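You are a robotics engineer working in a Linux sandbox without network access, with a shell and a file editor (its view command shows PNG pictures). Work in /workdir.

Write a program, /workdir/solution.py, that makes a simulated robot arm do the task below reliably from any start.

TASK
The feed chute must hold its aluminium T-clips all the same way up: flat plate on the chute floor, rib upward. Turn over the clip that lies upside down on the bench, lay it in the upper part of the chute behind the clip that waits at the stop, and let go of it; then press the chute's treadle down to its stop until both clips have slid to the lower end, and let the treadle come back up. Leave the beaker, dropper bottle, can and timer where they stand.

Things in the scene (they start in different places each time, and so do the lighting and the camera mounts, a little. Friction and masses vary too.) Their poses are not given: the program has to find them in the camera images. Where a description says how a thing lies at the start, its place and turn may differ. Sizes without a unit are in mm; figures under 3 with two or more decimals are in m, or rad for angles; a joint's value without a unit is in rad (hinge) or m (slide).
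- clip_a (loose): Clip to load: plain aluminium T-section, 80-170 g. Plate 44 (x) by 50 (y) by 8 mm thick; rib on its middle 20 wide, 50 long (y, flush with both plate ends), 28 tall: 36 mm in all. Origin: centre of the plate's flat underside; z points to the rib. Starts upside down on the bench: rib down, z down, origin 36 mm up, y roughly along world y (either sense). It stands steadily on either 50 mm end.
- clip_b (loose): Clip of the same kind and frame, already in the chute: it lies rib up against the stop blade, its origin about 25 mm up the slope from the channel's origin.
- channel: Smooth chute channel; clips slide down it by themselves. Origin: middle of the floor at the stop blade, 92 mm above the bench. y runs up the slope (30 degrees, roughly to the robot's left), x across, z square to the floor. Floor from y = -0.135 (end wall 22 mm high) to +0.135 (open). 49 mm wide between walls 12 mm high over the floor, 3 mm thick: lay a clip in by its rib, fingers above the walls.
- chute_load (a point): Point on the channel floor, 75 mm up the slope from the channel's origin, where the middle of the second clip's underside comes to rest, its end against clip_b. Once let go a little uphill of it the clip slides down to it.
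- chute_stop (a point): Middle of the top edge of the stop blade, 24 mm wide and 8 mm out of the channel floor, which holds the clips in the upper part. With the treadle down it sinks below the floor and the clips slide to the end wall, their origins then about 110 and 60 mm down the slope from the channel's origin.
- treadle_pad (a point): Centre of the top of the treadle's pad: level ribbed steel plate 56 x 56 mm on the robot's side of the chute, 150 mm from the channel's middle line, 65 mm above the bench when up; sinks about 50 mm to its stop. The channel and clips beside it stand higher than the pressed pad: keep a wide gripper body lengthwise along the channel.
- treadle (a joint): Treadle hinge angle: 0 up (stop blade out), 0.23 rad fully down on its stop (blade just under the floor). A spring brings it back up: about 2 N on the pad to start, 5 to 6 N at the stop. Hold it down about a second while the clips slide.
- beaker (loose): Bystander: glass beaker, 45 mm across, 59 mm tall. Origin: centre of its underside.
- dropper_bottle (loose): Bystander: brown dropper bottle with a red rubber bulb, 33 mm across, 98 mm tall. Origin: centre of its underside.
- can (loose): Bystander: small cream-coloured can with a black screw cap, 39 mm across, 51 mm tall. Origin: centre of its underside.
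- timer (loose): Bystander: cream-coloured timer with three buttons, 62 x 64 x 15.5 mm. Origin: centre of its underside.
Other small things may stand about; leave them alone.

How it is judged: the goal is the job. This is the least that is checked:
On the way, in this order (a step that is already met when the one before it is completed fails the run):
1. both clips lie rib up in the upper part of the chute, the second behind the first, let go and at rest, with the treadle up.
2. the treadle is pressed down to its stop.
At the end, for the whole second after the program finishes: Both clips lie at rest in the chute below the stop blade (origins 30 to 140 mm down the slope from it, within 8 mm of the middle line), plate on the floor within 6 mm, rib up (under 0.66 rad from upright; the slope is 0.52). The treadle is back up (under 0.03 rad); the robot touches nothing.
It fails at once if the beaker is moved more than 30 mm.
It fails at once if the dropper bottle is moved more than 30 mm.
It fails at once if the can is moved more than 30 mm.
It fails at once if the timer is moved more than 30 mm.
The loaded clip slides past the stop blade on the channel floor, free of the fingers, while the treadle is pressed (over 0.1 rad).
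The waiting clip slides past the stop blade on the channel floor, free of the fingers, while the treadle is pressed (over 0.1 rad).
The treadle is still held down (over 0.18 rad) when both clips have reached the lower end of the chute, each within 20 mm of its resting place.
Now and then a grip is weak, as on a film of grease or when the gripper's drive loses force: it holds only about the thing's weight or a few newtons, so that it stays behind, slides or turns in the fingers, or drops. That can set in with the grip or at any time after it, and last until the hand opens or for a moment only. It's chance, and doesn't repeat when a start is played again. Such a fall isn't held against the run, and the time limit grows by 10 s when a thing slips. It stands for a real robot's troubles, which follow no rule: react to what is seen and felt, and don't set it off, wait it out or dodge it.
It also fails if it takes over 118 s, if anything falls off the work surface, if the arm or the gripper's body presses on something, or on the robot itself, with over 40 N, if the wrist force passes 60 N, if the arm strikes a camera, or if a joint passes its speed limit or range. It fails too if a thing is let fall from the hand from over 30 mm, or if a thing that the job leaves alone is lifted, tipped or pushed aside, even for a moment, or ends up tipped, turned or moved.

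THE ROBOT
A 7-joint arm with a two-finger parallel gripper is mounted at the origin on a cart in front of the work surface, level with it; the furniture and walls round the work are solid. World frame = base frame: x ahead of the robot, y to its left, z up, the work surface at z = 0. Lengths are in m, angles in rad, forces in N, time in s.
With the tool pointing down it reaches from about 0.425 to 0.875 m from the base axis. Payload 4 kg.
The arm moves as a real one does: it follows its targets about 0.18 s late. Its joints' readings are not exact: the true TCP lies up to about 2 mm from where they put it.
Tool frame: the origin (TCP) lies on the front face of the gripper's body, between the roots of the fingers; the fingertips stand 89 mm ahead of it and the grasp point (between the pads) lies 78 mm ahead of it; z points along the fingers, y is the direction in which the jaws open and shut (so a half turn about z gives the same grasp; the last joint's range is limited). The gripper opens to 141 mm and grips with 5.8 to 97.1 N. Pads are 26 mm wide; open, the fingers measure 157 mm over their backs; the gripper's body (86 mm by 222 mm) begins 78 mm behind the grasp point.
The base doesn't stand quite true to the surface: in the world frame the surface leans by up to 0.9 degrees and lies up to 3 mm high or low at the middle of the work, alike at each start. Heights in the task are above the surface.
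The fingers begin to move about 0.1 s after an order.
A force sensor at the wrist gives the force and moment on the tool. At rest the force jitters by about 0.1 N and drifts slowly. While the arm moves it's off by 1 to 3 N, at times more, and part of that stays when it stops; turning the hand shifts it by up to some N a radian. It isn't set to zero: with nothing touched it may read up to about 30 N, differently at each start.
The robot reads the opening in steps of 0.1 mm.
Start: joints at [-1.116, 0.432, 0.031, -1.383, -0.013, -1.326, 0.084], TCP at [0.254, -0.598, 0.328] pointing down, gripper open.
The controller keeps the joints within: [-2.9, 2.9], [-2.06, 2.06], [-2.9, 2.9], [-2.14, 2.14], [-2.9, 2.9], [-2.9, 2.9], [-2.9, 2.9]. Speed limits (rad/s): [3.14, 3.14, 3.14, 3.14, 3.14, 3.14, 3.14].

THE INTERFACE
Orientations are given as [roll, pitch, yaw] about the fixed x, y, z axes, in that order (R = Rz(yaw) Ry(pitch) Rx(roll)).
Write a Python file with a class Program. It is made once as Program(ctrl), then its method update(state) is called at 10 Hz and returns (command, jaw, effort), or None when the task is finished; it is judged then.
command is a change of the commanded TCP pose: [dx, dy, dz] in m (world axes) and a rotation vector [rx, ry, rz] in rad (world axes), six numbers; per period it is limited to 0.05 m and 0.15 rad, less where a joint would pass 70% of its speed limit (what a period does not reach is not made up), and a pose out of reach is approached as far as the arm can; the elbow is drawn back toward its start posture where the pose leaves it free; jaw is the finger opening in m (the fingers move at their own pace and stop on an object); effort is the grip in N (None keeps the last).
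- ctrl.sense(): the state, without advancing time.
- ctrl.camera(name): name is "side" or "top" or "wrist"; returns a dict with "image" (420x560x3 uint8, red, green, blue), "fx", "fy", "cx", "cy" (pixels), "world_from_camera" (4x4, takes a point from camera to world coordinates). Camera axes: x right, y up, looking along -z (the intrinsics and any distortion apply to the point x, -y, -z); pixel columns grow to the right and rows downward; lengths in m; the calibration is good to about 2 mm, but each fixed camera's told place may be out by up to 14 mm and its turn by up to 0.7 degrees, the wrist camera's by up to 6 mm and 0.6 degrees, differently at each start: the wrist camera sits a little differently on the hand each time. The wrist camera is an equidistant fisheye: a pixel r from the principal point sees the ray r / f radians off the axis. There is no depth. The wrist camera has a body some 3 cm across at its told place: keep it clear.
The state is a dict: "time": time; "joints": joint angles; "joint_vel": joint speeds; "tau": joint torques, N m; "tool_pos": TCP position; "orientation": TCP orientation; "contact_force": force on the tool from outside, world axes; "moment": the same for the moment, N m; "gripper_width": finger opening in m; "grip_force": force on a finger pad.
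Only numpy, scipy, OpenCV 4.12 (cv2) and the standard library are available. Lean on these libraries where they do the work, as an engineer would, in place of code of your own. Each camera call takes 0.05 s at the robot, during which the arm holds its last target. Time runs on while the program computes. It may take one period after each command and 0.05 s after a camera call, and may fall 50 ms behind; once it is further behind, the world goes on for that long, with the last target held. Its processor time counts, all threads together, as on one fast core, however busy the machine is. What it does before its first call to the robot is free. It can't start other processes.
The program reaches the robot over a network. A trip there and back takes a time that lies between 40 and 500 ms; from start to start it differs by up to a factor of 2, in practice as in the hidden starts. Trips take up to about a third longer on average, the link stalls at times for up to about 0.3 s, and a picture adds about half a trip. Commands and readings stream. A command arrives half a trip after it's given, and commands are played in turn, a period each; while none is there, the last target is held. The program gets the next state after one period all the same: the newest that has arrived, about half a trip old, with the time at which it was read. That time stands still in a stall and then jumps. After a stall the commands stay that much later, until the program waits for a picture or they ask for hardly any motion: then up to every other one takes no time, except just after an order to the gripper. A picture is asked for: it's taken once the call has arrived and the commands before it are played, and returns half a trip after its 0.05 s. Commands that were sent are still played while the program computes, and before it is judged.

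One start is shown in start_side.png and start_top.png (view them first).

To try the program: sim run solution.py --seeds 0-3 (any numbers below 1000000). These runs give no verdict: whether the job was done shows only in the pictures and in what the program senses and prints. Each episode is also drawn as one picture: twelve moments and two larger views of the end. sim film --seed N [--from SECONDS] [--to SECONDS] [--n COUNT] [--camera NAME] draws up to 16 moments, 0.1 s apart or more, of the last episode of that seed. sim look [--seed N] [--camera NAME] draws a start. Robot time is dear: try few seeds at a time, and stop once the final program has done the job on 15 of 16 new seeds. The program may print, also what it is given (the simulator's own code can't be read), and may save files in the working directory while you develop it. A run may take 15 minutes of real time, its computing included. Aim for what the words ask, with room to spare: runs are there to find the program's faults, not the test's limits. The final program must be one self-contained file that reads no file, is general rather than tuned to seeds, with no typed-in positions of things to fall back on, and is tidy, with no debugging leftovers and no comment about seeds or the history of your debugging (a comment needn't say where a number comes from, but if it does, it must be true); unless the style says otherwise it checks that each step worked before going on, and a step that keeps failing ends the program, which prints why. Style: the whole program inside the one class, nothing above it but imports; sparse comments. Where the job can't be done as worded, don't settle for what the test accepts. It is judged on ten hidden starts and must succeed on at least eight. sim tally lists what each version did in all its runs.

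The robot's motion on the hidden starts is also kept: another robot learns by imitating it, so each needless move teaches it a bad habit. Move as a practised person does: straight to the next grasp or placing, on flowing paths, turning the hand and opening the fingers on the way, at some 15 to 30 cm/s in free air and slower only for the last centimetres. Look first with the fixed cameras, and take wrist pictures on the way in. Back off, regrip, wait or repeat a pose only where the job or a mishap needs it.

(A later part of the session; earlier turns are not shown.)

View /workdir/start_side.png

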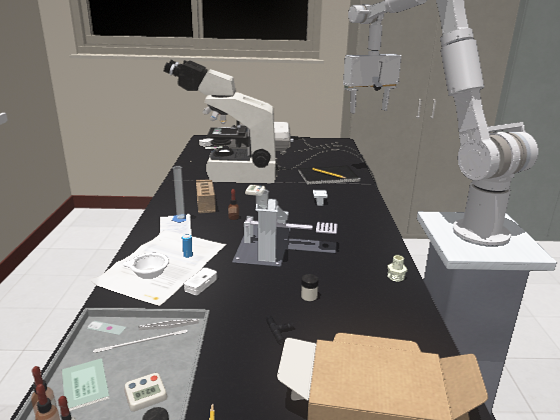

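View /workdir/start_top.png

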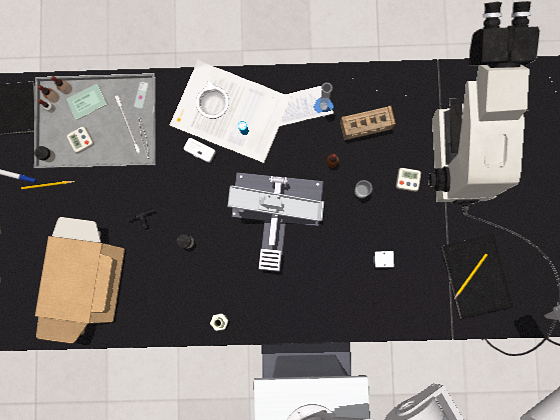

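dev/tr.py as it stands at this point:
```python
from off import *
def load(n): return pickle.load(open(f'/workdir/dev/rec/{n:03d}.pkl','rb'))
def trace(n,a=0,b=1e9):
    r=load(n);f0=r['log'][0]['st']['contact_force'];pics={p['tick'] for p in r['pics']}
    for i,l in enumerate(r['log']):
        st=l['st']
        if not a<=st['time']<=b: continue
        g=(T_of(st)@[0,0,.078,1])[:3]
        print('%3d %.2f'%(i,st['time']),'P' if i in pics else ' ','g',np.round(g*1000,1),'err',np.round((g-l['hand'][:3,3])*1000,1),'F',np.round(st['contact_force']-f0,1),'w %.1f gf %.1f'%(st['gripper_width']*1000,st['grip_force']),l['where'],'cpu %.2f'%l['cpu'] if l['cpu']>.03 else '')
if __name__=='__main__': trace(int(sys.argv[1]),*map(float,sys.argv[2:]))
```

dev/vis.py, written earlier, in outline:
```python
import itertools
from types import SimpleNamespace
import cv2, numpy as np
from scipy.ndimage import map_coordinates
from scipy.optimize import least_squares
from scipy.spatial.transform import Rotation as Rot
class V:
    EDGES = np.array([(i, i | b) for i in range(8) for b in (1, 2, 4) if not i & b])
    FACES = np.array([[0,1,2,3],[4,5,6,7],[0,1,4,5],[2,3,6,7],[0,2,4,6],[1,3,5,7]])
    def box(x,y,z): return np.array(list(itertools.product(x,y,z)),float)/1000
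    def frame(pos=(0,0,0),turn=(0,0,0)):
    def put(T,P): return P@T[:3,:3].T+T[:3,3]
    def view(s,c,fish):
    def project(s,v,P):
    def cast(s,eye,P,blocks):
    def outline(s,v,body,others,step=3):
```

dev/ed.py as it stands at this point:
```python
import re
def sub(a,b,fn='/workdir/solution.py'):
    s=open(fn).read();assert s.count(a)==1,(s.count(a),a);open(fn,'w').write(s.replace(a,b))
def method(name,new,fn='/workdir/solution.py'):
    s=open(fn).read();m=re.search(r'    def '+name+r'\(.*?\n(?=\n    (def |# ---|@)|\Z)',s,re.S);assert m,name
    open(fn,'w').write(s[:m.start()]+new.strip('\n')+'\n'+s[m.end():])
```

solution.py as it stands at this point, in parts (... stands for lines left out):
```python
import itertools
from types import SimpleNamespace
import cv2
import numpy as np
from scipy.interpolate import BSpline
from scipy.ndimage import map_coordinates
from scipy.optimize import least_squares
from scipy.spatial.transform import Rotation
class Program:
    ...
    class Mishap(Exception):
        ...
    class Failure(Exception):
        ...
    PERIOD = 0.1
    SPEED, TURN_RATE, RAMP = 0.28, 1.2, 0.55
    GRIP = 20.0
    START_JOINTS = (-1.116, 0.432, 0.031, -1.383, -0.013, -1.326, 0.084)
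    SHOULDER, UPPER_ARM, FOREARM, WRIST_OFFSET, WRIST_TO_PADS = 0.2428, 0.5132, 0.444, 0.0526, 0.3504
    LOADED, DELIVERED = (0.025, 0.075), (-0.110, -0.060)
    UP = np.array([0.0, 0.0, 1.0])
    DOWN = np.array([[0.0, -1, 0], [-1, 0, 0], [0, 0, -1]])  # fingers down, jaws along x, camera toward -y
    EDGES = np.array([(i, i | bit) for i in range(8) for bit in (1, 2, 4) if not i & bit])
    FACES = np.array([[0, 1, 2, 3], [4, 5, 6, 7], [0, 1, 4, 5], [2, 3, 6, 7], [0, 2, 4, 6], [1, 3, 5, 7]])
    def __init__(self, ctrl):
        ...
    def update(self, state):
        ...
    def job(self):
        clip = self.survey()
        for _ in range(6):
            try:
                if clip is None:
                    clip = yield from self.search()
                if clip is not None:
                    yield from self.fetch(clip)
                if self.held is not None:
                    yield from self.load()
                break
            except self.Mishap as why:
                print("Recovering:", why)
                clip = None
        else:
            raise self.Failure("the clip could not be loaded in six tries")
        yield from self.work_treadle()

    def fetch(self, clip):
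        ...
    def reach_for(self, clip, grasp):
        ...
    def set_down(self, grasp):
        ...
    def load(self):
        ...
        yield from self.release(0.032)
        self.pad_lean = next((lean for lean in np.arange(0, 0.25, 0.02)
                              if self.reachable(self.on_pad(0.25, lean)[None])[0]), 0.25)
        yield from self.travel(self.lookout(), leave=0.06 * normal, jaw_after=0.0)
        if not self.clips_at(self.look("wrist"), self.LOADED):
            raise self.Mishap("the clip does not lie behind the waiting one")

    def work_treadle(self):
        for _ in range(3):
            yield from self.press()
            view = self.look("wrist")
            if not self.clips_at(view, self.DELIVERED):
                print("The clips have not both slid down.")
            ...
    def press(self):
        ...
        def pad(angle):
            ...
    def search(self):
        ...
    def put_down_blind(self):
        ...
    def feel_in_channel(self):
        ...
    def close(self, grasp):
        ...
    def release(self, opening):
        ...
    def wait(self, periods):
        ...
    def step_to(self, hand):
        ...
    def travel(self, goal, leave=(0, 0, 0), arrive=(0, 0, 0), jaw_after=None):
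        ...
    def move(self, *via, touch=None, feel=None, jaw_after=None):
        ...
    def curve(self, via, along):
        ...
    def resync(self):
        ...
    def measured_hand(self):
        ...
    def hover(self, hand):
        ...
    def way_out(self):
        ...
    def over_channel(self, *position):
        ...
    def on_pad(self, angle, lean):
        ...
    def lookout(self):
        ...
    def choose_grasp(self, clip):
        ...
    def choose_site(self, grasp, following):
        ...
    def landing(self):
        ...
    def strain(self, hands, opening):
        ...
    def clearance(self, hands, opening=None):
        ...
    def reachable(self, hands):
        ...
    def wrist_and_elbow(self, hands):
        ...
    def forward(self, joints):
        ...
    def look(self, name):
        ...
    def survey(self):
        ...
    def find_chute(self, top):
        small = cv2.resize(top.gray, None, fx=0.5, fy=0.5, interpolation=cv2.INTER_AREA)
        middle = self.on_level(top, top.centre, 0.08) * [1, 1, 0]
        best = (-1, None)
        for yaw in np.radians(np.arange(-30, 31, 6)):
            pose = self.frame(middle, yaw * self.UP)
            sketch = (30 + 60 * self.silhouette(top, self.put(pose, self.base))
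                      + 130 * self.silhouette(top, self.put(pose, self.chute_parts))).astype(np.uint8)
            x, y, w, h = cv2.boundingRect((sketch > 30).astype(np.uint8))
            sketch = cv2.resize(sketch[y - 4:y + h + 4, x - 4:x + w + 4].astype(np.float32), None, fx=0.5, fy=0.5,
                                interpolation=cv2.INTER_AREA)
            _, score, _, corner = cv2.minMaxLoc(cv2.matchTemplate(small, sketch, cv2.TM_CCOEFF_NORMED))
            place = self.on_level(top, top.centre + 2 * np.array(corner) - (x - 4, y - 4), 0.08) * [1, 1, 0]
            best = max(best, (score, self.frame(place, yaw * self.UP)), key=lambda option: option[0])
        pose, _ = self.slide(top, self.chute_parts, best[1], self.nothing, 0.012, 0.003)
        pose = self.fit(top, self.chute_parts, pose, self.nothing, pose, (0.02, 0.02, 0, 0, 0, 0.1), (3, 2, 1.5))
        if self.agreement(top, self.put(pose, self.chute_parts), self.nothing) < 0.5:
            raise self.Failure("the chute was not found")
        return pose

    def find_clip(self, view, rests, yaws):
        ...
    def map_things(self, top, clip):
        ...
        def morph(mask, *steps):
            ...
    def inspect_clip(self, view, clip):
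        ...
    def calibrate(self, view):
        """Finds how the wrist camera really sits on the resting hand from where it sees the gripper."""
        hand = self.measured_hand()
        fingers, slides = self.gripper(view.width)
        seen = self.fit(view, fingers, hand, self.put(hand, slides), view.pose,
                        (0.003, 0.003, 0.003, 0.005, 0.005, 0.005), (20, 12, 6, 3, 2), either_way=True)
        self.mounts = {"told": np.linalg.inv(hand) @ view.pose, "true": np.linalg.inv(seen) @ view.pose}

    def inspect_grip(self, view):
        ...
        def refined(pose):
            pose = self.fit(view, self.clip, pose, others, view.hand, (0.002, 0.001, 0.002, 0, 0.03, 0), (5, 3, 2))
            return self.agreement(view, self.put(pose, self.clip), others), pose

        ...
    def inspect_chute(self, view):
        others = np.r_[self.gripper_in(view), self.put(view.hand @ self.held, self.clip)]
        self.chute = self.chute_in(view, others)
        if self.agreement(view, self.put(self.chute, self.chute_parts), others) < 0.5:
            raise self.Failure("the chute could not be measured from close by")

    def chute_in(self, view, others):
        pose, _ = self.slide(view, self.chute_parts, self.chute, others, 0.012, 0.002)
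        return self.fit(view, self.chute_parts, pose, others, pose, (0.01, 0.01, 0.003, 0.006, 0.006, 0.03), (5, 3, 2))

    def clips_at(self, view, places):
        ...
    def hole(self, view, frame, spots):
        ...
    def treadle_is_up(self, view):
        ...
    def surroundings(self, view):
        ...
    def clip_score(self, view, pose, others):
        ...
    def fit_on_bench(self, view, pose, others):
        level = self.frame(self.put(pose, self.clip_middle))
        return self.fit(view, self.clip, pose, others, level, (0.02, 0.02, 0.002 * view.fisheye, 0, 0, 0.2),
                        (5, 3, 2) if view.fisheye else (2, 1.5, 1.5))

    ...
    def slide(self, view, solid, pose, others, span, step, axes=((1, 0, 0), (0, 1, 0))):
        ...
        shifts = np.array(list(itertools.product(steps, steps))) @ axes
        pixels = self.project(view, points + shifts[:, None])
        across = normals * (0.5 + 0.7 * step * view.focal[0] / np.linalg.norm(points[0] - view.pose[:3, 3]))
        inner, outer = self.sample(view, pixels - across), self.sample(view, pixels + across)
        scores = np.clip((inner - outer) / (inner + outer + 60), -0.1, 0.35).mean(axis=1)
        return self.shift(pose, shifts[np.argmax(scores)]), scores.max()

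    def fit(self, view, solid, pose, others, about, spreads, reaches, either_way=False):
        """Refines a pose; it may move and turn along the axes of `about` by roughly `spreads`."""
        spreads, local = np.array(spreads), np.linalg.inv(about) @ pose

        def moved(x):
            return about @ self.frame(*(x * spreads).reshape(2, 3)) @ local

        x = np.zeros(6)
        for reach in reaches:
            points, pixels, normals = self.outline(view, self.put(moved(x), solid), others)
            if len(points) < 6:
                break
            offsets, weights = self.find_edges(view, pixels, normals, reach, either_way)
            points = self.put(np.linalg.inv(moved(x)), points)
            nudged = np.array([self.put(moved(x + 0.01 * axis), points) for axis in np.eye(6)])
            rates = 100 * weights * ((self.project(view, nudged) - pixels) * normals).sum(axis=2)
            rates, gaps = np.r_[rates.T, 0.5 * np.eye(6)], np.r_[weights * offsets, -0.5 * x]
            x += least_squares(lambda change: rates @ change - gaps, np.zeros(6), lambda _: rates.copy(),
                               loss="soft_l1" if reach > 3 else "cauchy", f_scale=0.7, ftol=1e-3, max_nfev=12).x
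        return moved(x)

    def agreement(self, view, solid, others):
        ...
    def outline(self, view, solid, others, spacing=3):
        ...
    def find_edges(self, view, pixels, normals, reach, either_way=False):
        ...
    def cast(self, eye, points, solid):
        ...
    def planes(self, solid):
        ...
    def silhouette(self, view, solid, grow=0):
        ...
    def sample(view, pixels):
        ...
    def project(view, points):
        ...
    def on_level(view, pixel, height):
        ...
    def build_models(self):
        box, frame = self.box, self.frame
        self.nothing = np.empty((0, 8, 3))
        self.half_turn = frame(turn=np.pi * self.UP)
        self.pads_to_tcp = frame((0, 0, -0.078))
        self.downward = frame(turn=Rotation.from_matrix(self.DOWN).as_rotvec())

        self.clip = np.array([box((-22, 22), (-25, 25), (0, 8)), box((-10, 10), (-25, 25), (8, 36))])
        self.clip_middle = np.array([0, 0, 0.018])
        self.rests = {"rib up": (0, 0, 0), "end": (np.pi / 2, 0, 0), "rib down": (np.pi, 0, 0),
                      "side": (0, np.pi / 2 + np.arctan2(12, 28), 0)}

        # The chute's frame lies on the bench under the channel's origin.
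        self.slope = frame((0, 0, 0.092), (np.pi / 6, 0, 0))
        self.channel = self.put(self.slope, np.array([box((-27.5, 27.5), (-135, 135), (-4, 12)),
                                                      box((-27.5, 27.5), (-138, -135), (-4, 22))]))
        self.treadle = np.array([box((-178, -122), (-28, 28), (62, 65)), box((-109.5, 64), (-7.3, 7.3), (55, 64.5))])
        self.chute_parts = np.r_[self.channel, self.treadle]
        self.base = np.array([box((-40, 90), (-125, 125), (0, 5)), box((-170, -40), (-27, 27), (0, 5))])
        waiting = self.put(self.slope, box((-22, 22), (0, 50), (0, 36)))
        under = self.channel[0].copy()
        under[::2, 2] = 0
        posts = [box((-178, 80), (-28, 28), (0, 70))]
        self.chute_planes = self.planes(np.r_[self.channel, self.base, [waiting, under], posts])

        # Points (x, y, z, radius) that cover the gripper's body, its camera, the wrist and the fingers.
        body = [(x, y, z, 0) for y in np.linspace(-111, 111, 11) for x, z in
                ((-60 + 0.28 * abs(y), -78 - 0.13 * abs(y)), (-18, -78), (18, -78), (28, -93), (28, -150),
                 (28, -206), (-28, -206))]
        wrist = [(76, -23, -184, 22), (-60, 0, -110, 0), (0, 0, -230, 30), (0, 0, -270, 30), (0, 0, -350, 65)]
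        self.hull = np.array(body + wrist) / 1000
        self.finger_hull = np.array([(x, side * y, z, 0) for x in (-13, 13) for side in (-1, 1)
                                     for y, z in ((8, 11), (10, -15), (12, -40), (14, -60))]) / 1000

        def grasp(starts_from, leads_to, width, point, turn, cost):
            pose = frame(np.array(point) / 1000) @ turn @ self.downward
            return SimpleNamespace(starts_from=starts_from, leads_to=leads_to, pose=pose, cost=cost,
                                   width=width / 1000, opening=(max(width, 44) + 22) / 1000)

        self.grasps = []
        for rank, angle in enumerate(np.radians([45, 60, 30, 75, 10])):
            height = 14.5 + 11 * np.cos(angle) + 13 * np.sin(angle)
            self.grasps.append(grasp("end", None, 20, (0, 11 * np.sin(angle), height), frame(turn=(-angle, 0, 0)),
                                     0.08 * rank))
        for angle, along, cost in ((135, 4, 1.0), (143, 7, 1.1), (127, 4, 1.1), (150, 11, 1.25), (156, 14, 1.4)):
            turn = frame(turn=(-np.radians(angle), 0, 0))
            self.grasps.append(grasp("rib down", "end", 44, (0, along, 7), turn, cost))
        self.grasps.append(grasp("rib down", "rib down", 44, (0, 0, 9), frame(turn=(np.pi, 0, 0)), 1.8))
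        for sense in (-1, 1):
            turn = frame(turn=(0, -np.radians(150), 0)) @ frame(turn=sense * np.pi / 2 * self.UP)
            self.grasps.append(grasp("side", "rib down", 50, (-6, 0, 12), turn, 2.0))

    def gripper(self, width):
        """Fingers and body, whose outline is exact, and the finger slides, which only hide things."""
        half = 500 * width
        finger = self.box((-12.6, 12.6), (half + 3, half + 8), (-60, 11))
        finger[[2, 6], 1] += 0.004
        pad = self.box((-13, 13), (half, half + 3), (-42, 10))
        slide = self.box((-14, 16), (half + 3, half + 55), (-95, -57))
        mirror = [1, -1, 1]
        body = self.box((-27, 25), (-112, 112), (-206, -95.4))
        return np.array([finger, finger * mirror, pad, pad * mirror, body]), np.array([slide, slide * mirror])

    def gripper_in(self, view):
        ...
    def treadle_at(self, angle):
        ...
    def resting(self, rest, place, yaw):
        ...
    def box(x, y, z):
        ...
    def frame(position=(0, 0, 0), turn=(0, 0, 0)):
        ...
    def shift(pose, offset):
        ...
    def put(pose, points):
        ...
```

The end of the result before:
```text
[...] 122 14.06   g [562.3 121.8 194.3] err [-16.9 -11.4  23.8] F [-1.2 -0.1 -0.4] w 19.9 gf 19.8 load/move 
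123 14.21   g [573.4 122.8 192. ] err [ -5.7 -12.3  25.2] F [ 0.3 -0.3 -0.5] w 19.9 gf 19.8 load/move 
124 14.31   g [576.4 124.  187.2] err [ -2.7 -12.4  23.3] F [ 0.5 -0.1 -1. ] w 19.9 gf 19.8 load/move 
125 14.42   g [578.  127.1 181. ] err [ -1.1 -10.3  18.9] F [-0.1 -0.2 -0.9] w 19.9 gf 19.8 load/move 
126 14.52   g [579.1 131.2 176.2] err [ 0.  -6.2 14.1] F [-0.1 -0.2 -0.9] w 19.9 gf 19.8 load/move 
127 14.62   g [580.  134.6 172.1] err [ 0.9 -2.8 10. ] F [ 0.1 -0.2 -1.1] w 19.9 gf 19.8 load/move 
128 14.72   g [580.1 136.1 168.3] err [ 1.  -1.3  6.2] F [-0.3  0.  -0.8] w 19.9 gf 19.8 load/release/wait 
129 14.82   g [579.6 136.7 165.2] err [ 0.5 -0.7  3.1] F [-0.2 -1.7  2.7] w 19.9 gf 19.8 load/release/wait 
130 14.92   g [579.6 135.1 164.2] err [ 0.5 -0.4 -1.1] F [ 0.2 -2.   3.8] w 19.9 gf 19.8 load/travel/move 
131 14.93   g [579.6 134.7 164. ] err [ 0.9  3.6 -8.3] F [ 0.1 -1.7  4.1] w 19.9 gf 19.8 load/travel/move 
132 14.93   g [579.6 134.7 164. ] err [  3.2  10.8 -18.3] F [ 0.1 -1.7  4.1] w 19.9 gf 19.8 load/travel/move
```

```bash
cd /workdir/dev; export OMP_NUM_THREADS=1; cat > cmp.py <<'E'
from tr import *
def replay(r,i,cls=Program,recal=True):
    p=cls(Fake());
    def ctl(pc):return type('C',(),dict(camera=lambda s,n:pc['cam'],sense=lambda s:pc['state']))()
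    p.ctrl=ctl(r['pics'][1]);p.look('wrist');m=p.mounts
    pc=r['pics'][i];p.__dict__.update(pc['before'])
    if recal:p.mounts=m
    p.ctrl=ctl(pc);return p,p.look(pc['name'])
if __name__=='__main__':
  for n in map(int,sys.argv[1:]):
    r=load(n);ref=r['end']['chute']@Program(Fake()).slope@Program.frame((0,.084,0))
    for i,pc in enumerate(r['pics']):
        if not ({'load','work_treadle'}&set(pc['stack'])):continue
        p,v=replay(r,i);s=''
        if p.held is not None:
            h0=p.held;p.inspect_grip(v);D=p.held@np.linalg.inv(h0);s='held d %s %.1f ag %.2f'%(np.round((p.held-h0)[:3,3]*1000,2),np.degrees(Rot.from_matrix(D[:3,:3]).as_rotvec()[1]),p.agreement(v,p.put(v.hand@p.held,p.clip),p.surroundings(v)));p.inspect_chute(v);C=p.chute
        else:C=p.chute_in(v,p.gripper_in(v))
        D=np.linalg.inv(ref)@C@p.slope@p.frame((0,.084,0))
        print(n,i,pc['stack'][-2][:5],np.round(D[:3,3]*1000,2),np.round(np.degrees(Rot.from_matrix(D[:3,:3]).as_rotvec()),2),'ag %.2f'%p.agreement(v,p.put(C,p.chute_parts),p.gripper_in(v)),'lag',np.round(np.linalg.norm((v.hand-p.hand)[:3,3])*1000,1),s)
E
python3 cmp.py 0 1 2 3 4
```

```text
0 4 load [ 0.54 -1.94 -2.65] [-0.04 -0.9  -0.81] ag 0.90 lag 15.8 held d [0.58 0.56 1.82] -0.0 ag 0.93
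0 5 load [ 0.2  -2.25 -1.54] [ 0.47 -0.36 -1.11] ag 0.93 lag 5.9 
0 6 work_ [ 0.54 -2.46 -2.71] [ 0.12 -0.11 -1.21] ag 0.87 lag 18.0 
1 4 load [ 0. -0.  0.] [-0.  0.  0.] ag 0.87 lag 6.6 held d [-2.15 -0.12 -2.22] 0.6 ag 0.95
1 5 load [-0.56  0.33  1.09] [ 0.32  0.09 -0.11] ag 0.93 lag 4.4 
1 6 work_ [-0.55  0.32  0.95] [ 0.32  0.08 -0.14] ag 0.92 lag 16.8 
2 4 load [ 0.  0. -0.] [0. 0. 0.] ag 0.80 lag 10.5 held d [-3.37  0.15 -0.04] 0.8 ag 0.72
2 5 load [-1.57  0.88  2.8 ] [ 0.69 -0.25  0.29] ag 0.83 lag 5.8 
2 6 work_ [-0.12  0.88  0.41] [-0.16  0.49 -0.11] ag 0.79 lag 16.9 
3 5 load [ 1.73 -0.62 -4.43] [-1.31  0.99 -0.55] ag 0.85 lag 6.7 held d [-2.78  0.33 -0.31] -0.4 ag 0.92
3 6 load [-0. -0. -0.] [-0. -0. -0.] ag 0.94 lag 15.1 held d [-0.52 -0.15 -0.26] -1.4 ag 0.92
3 7 load [-0.46  0.68  0.45] [-0.09  0.08 -0.06] ag 0.92 lag 3.6 
3 8 work_ [-0.45  0.49  0.28] [-0.04  0.1  -0.11] ag 0.91 lag 16.6 
4 6 load [ 0. -0.  0.] [ 0. -0. -0.] ag 0.88 lag 11.5 held d [-1.56  0.3   0.8 ] 0.5 ag 0.87
4 7 load [-0.19  0.68  0.16] [-0.13  0.25 -0.02] ag 0.93 lag 5.8 
4 8 work_ [ 1.05  0.82 -2.59] [-0.97  1.51 -0.47] ag 0.74 lag 15.6
```

```bash
cd /workdir/dev; export OMP_NUM_THREADS=1; cat > geo5.py <<'E'
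from cmp import *
from vis import V
from scipy.optimize import least_squares
p=Program(Fake());s=V();box=p.box
G0=dict(fw=12.6,ft=8,fr=12,pz=10,by=112,bz=-95.4,th=4,pt=3,lx=109.5,lw=7.3,lz=64.5,b0=-40,b1=90,bw=125,bh=5,ey=138,hw=27.5,wh=12,ph=28,pzz=65,top=135)
def grip(w,g):
    h=w*500
    f=box((-g['fw'],g['fw']),(h+3,h+g['ft']),(-60,11));f[[2,6],1]=(h+g['fr'])/1000
    pad=box((-13,13),(h,h+3),(-42,g['pz']));sl=box((-14,16),(h+3,h+55),(-95,-57));m=[1,-1,1]
    return np.array([f,f*m,pad,pad*m,box((-27,25),(-g['by'],g['by']),(-206,g['bz']))]),np.array([sl,sl*m])
def chute(g):
    ch=p.put(p.slope,np.array([box((-g['hw'],g['hw']),(-135,g['top']),(-g['th'],g['wh'])),box((-g['hw'],g['hw']),(-g['ey'],-135),(-g['th'],22))]))
    return np.r_[ch,[box((-150-g['ph'],-150+g['ph']),(-g['ph'],g['ph']),(g['pzz']-g['pt'],g['pzz'])),box((-g['lx'],64),(-g['lw'],g['lw']),(55,g['lz']))]],np.array([box((g['b0'],g['b1']),(-g['bw'],g['bw']),(0,g['bh']))])
def bundle(ns,free):
    g=dict(G0);sig={k:(1. if k in free else .001) for k in g};V_=[]
    for i in ns:
        r=load(i);q,_=replay(r,1);told,true=q.mounts['told'],q.mounts['true'];C=r['end']['chute'];D=np.linalg.inv(told)@true
        for j,x in enumerate(np.r_[D[:3,3]*1000,np.degrees(Rot.from_matrix(D[:3,:3]).as_rotvec())]):g[f'm{i}_{j}']=x;sig[f'm{i}_{j}']=3 if j<3 else .5
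        for k,x,sg in zip('xyzabw',(C[0,3]*1000,C[1,3]*1000,-2,.1,.3,yaw(C)),(10,10,4,1,1,10)):g[f'c{i}{k}']=x;sig[f'c{i}{k}']=sg
        for k,pc in enumerate(r['pics']):
            ch=bool({'load','work_treadle'}&set(pc['stack']))
            if k==1 or ch: V_.append((i,s.view(pc['cam'],True),pc['cam']['world_from_camera'],told,pc['state']['gripper_width'],ch,pc['before'].get('held')))
    keys=list(g);x0=np.array([g[k] for k in keys],float);S=np.array([sig[k] for k in keys]);x=x0.copy()
    pose=lambda g,i:p.frame(np.array([g[f'c{i}{k}'] for k in 'xyz'])/1000,np.radians([g[f'c{i}a'],g[f'c{i}b'],0]))@p.frame(turn=(0,0,np.radians(g[f'c{i}w'])))
    def parts(g,item):
        i,v,T,told,w,ch,held=item;m=np.array([g[f'm{i}_{j}'] for j in range(6)]);v.T=T@p.frame(m[:3]/1000,np.radians(m[3:]))
        H=T@np.linalg.inv(told);G,sl=[p.put(H,b) for b in grip(w,g)];C=pose(g,i)
        cb,base=[p.put(C,b) for b in chute(g)];hc=p.put(H@held,p.clip) if held is not None else p.nothing
        if not ch:return v,[(G,sl)]
        occ=np.r_[G,sl,hc,p.put(C@p.slope,np.array([box((-10,10),(-135,100),(8,36))]))[:0]]
        return v,[(cb,occ),(base,np.r_[occ,cb,p.put(C,np.array([box((-175,-40),(-29,29),(0,6)),box((55,90),(-22,22),(0,70))]))])]
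    for reach in (4,3,2,2,2):
        g=dict(zip(keys,x));obs=[]
        for k,item in enumerate(V_):
            v,ps=parts(g,item)
            for j,(b,o) in enumerate(ps):
                P,uv,n,e,u=s.outline(v,b,o)
                if len(P)<3: continue
                off,w=p.find_edges(v,uv,n,reach,len(b)==5);obs.append((k,j,e,u,uv+off[:,None]*n,n,w,len(b)))
        def res(x,split=False):
            g=dict(zip(keys,x));out=[];cache={}
            for k,j,e,u,t,n,w,_ in obs:
                if k not in cache:cache[k]=parts(g,V_[k])
                v,ps=cache[k];E=ps[j][0][:,s.EDGES].reshape(-1,2,3)[e];P=E[:,0]+u[:,None]*(E[:,1]-E[:,0])
                out.append(w*(((s.project(v,P)-t)*n).sum(1)))
            return out if split else np.r_[np.concatenate(out),(x-x0)/S*.5]
        x=least_squares(res,x,loss='cauchy',f_scale=.5,x_scale=S,max_nfev=6).x
    g=dict(zip(keys,x));print({k:round(float(g[k]),2) for k in free});ref={}
    print([(V_[o[0]][0],o[7],round(float(np.median(abs(r))),2)) for o,r in zip(obs,res(x,True))])
    for i in ns:
        m=np.array([g[f'm{i}_{j}'] for j in range(6)]);print(i,np.round(m,2),'d',np.round(m-[x0[keys.index(f'm{i}_{j}')] for j in range(6)],2),np.round([g[f'c{i}{k}'] for k in 'xyzabw'],2));ref[i]=(m,pose(g,i))
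    return ref
if __name__=='__main__':
    pickle.dump(bundle(list(map(int,sys.argv[1:])),list(G0)),open('ref.pkl','wb'))
E
time python3 geo5.py 0 1 2 3 4
```

```text
{'fw': 12.78, 'ft': 7.85, 'fr': 12.18, 'pz': 9.84, 'by': 112.58, 'bz': -94.63, 'th': -10.77, 'pt': 1.4, 'lx': 109.3, 'lw': 7.43, 'lz': 64.84, 'b0': -39.68, 'b1': 90.03, 'bw': 125.09, 'bh': 2.99, 'ey': 138.56, 'hw': 27.38, 'wh': 11.96, 'ph': 27.76, 'pzz': 64.97, 'top': 135.96}
[(0, 5, 0.18), (0, 4, 0.14), (0, 1, 0.1), (0, 4, 0.23), (0, 1, 0.14), (0, 4, 0.14), (0, 1, 0.14), (1, 5, 0.21), (1, 4, 0.13), (1, 1, 0.25), (1, 4, 0.14), (1, 1, 0.16), (1, 4, 0.14), (1, 1, 0.1), (2, 5, 0.15), (2, 4, 0.13), (2, 1, 0.1), (2, 4, 0.18), (2, 1, 0.17), (2, 4, 0.2), (2, 1, 0.14), (3, 5, 0.18), (3, 4, 0.13), (3, 1, 0.24), (3, 4, 0.08), (3, 1, 0.04), (3, 4, 0.14), (3, 1, 0.1), (3, 4, 0.13), (3, 1, 0.09), (4, 5, 0.16), (4, 4, 0.14), (4, 1, 0.13), (4, 4, 0.14), (4, 1, 0.13), (4, 4, 0.21), (4, 1, 0.18)]
0 [-2.7   1.61  0.46  0.28 -0.46 -0.3 ] d [-1.54  0.26 -0.43  0.01 -0.39  0.12] [604.08 102.33  -0.94   0.46   0.29 -11.32]
1 [-0.86 -1.67 -1.04  0.28 -0.33 -0.06] d [-0.92  0.44 -0.21 -0.07 -0.25  0.06] [579.61  77.07  -1.23   0.47   0.29   1.67]
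2 [-0.31  2.44  3.27  0.13  0.18  0.27] d [-0.19  0.47 -0.12 -0.06 -0.07  0.  ] [619.84 110.69  -0.61   0.5    0.27  -9.58]
3 [ 4.04  0.55  1.12  0.26 -0.13 -0.18] d [-0.38  0.45 -0.02 -0.06 -0.13  0.02] [576.48  35.08  -1.94   0.52   0.28  10.08]
4 [ 0.34 -4.54  5.75  0.32 -0.04 -0.35] d [-0.    0.59 -0.01 -0.13 -0.02  0.02] [650.77  41.33  -1.8    0.38   0.31  -9.83]

real	0m21.817s
user	0m21.490s
sys	0m0.309s
```

```bash
cd /workdir/dev; export OMP_NUM_THREADS=1; cat > e6.py <<'E'
from ed import *
sub('''    def fit(self, view, solid, pose, others, about, spreads, reaches, either_way=False):
        """Refines a pose; it may move and turn along the axes of `about` by roughly `spreads`."""''',
'''    def fit(self, view, layers, pose, others, about, spreads, reaches, either_way=False):
        """Refines the pose of solids that lie one behind the other.

        It may move along and turn about the axes of the frame `about` by roughly `spreads`.
        """''')
sub('''            points, pixels, normals = self.outline(view, self.put(moved(x), solid), others)
            if len(points) < 6:
                break
''','''            solids = [self.put(moved(x), layer) for layer in layers]
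            outlines = [self.outline(view, solid, np.concatenate([others, *solids[:k]]))
                        for k, solid in enumerate(solids)]
            points, pixels, normals = map(np.concatenate, zip(*outlines))
            if len(points) < 6:
                break
''')
sub("self.fit(top, self.chute_parts,","self.fit(top, [self.chute_parts],")
sub("self.fit(view, fingers,","self.fit(view, [fingers],")
sub("self.fit(view, self.clip, pose, others, view.hand","self.fit(view, [self.clip], pose, others, view.hand")
sub("self.fit(view, self.clip, pose, others, level","self.fit(view, [self.clip], pose, others, level")
sub('''        pose, _ = self.slide(view, self.chute_parts, self.chute, others, 0.012, 0.002)
        return self.fit(view, self.chute_parts, pose, others, pose, (0.01, 0.01, 0.003, 0.006, 0.006, 0.03), (5, 3, 2))
''','''        pose, _ = self.slide(view, self.chute_tops, self.chute, others, 0.012, 0.002)
        return self.fit(view, [self.chute_tops, self.base[:1]], pose, others, pose,
                        (0.01, 0.01, 0.002, 0.004, 0.004, 0.03), (6, 4, 3, 2))
''')
sub("self.agreement(view, self.put(self.chute, self.chute_parts), others) < 0.5","self.agreement(view, self.put(self.chute, self.chute_tops), others) < 0.5")
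sub('''        self.treadle = np.array([box((-178, -122), (-28, 28), (62, 65)), box((-109.5, 64), (-7.3, 7.3), (55, 64.5))])
        self.chute_parts = np.r_[self.channel, self.treadle]
        self.base = np.array([box((-40, 90), (-125, 125), (0, 5)), box((-170, -40), (-27, 27), (0, 5))])
''','''        self.treadle = np.array([box((-177.8, -122.2), (-27.8, 27.8), (63.5, 65)),
                                 box((-109.4, 64), (-7.4, 7.4), (55, 65))])
        self.chute_parts = np.r_[self.channel, self.treadle]
        # The channel's sides are mostly in shade, so close up it is known by the tops of its walls.
        self.chute_tops = np.r_[self.put(self.slope, np.array([box((-27.4, 27.4), (-135, 136), (11, 12)),
                                                               box((-27.4, 27.4), (-138.5, -135), (11, 22))])),
                                self.treadle]
        self.base = np.array([box((-39.8, 90), (-125, 125), (0, 3.5)), box((-172, -40), (-29, 29), (0, 3.5))])
''')
sub("self.box((-12.6, 12.6), (half + 3, half + 8), (-60, 11))","self.box((-12.8, 12.8), (half + 3, half + 7.9), (-60, 11))")
sub("finger[[2, 6], 1] += 0.004","finger[[2, 6], 1] += 0.0043")
sub("(-112, 112), (-206, -95.4)","(-112.5, 112.5), (-206, -94.7)")
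E
python3 e6.py; sed -i "s/ref=r\['end'\]\['chute'\]@/ref=pickle.load(open('ref.pkl','rb')).get(n,(0,r['end']['chute']))[1]@/; s/p.put(C,p.chute_parts)/p.put(C,p.chute_tops)/" cmp.py; python3 cmp.py 0 1 2 3 4
```

```text
0 4 load [ 0.53  0.5  -0.51] [-0.08 -0.37  0.13] ag 0.91 lag 15.8 held d [0.69 0.57 1.93] -0.1 ag 0.93
0 5 load [0.19 0.32 0.67] [ 0.31  0.01 -0.2 ] ag 0.93 lag 5.9 
0 6 work_ [ 0.09 -0.32  0.57] [ 0.45 -0.03 -0.24] ag 0.89 lag 18.0 
1 4 load [0.21 0.39 0.59] [ 0.06 -0.14  0.1 ] ag 0.97 lag 6.6 held d [-2.02 -0.12 -2.05] 0.5 ag 0.95
1 5 load [0.19 0.29 0.37] [ 0.13 -0.05 -0.08] ag 0.93 lag 4.4 
1 6 work_ [ 0.17 -0.25  0.1 ] [ 0.21 -0.15 -0.12] ag 0.93 lag 16.8 
2 4 load [ 0.25 -0.22 -0.72] [-0.1   0.09 -0.03] ag 0.88 lag 10.5 held d [-3.28  0.14  0.22] 0.7 ag 0.74
2 5 load [-0.3   0.34 -0.58] [-0.14  0.11  0.08] ag 0.82 lag 5.8 
2 6 work_ [ 0.16 -0.09 -0.47] [-0.07  0.   -0.04] ag 0.86 lag 16.9 
3 5 load [0.32 0.38 0.  ] [-0.08 -0.    0.02] ag 0.95 lag 6.7 held d [-2.65  0.33 -0.25] -0.5 ag 0.92
3 6 load [0.17 0.23 0.24] [ 0.12 -0.07  0.09] ag 0.97 lag 15.1 held d [-0.41 -0.13 -0.12] -1.5 ag 0.92
3 7 load [-0.05  0.01 -0.16] [ 0.08 -0.03 -0.02] ag 0.93 lag 3.6 
3 8 work_ [-0.01 -0.37 -0.31] [ 0.17 -0.05 -0.08] ag 0.93 lag 16.6 
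4 6 load [ 0.08 -0.42 -0.38] [-0.09  0.09  0.03] ag 0.95 lag 11.5 held d [-1.4   0.3   0.86] 0.3 ag 0.88
4 7 load [0.1  0.36 0.01] [-0.08 -0.03  0.04] ag 0.94 lag 5.8 
4 8 work_ [ 0.08  0.04 -0.05] [ 0.01 -0.01  0.02] ag 0.91 lag 15.6
```

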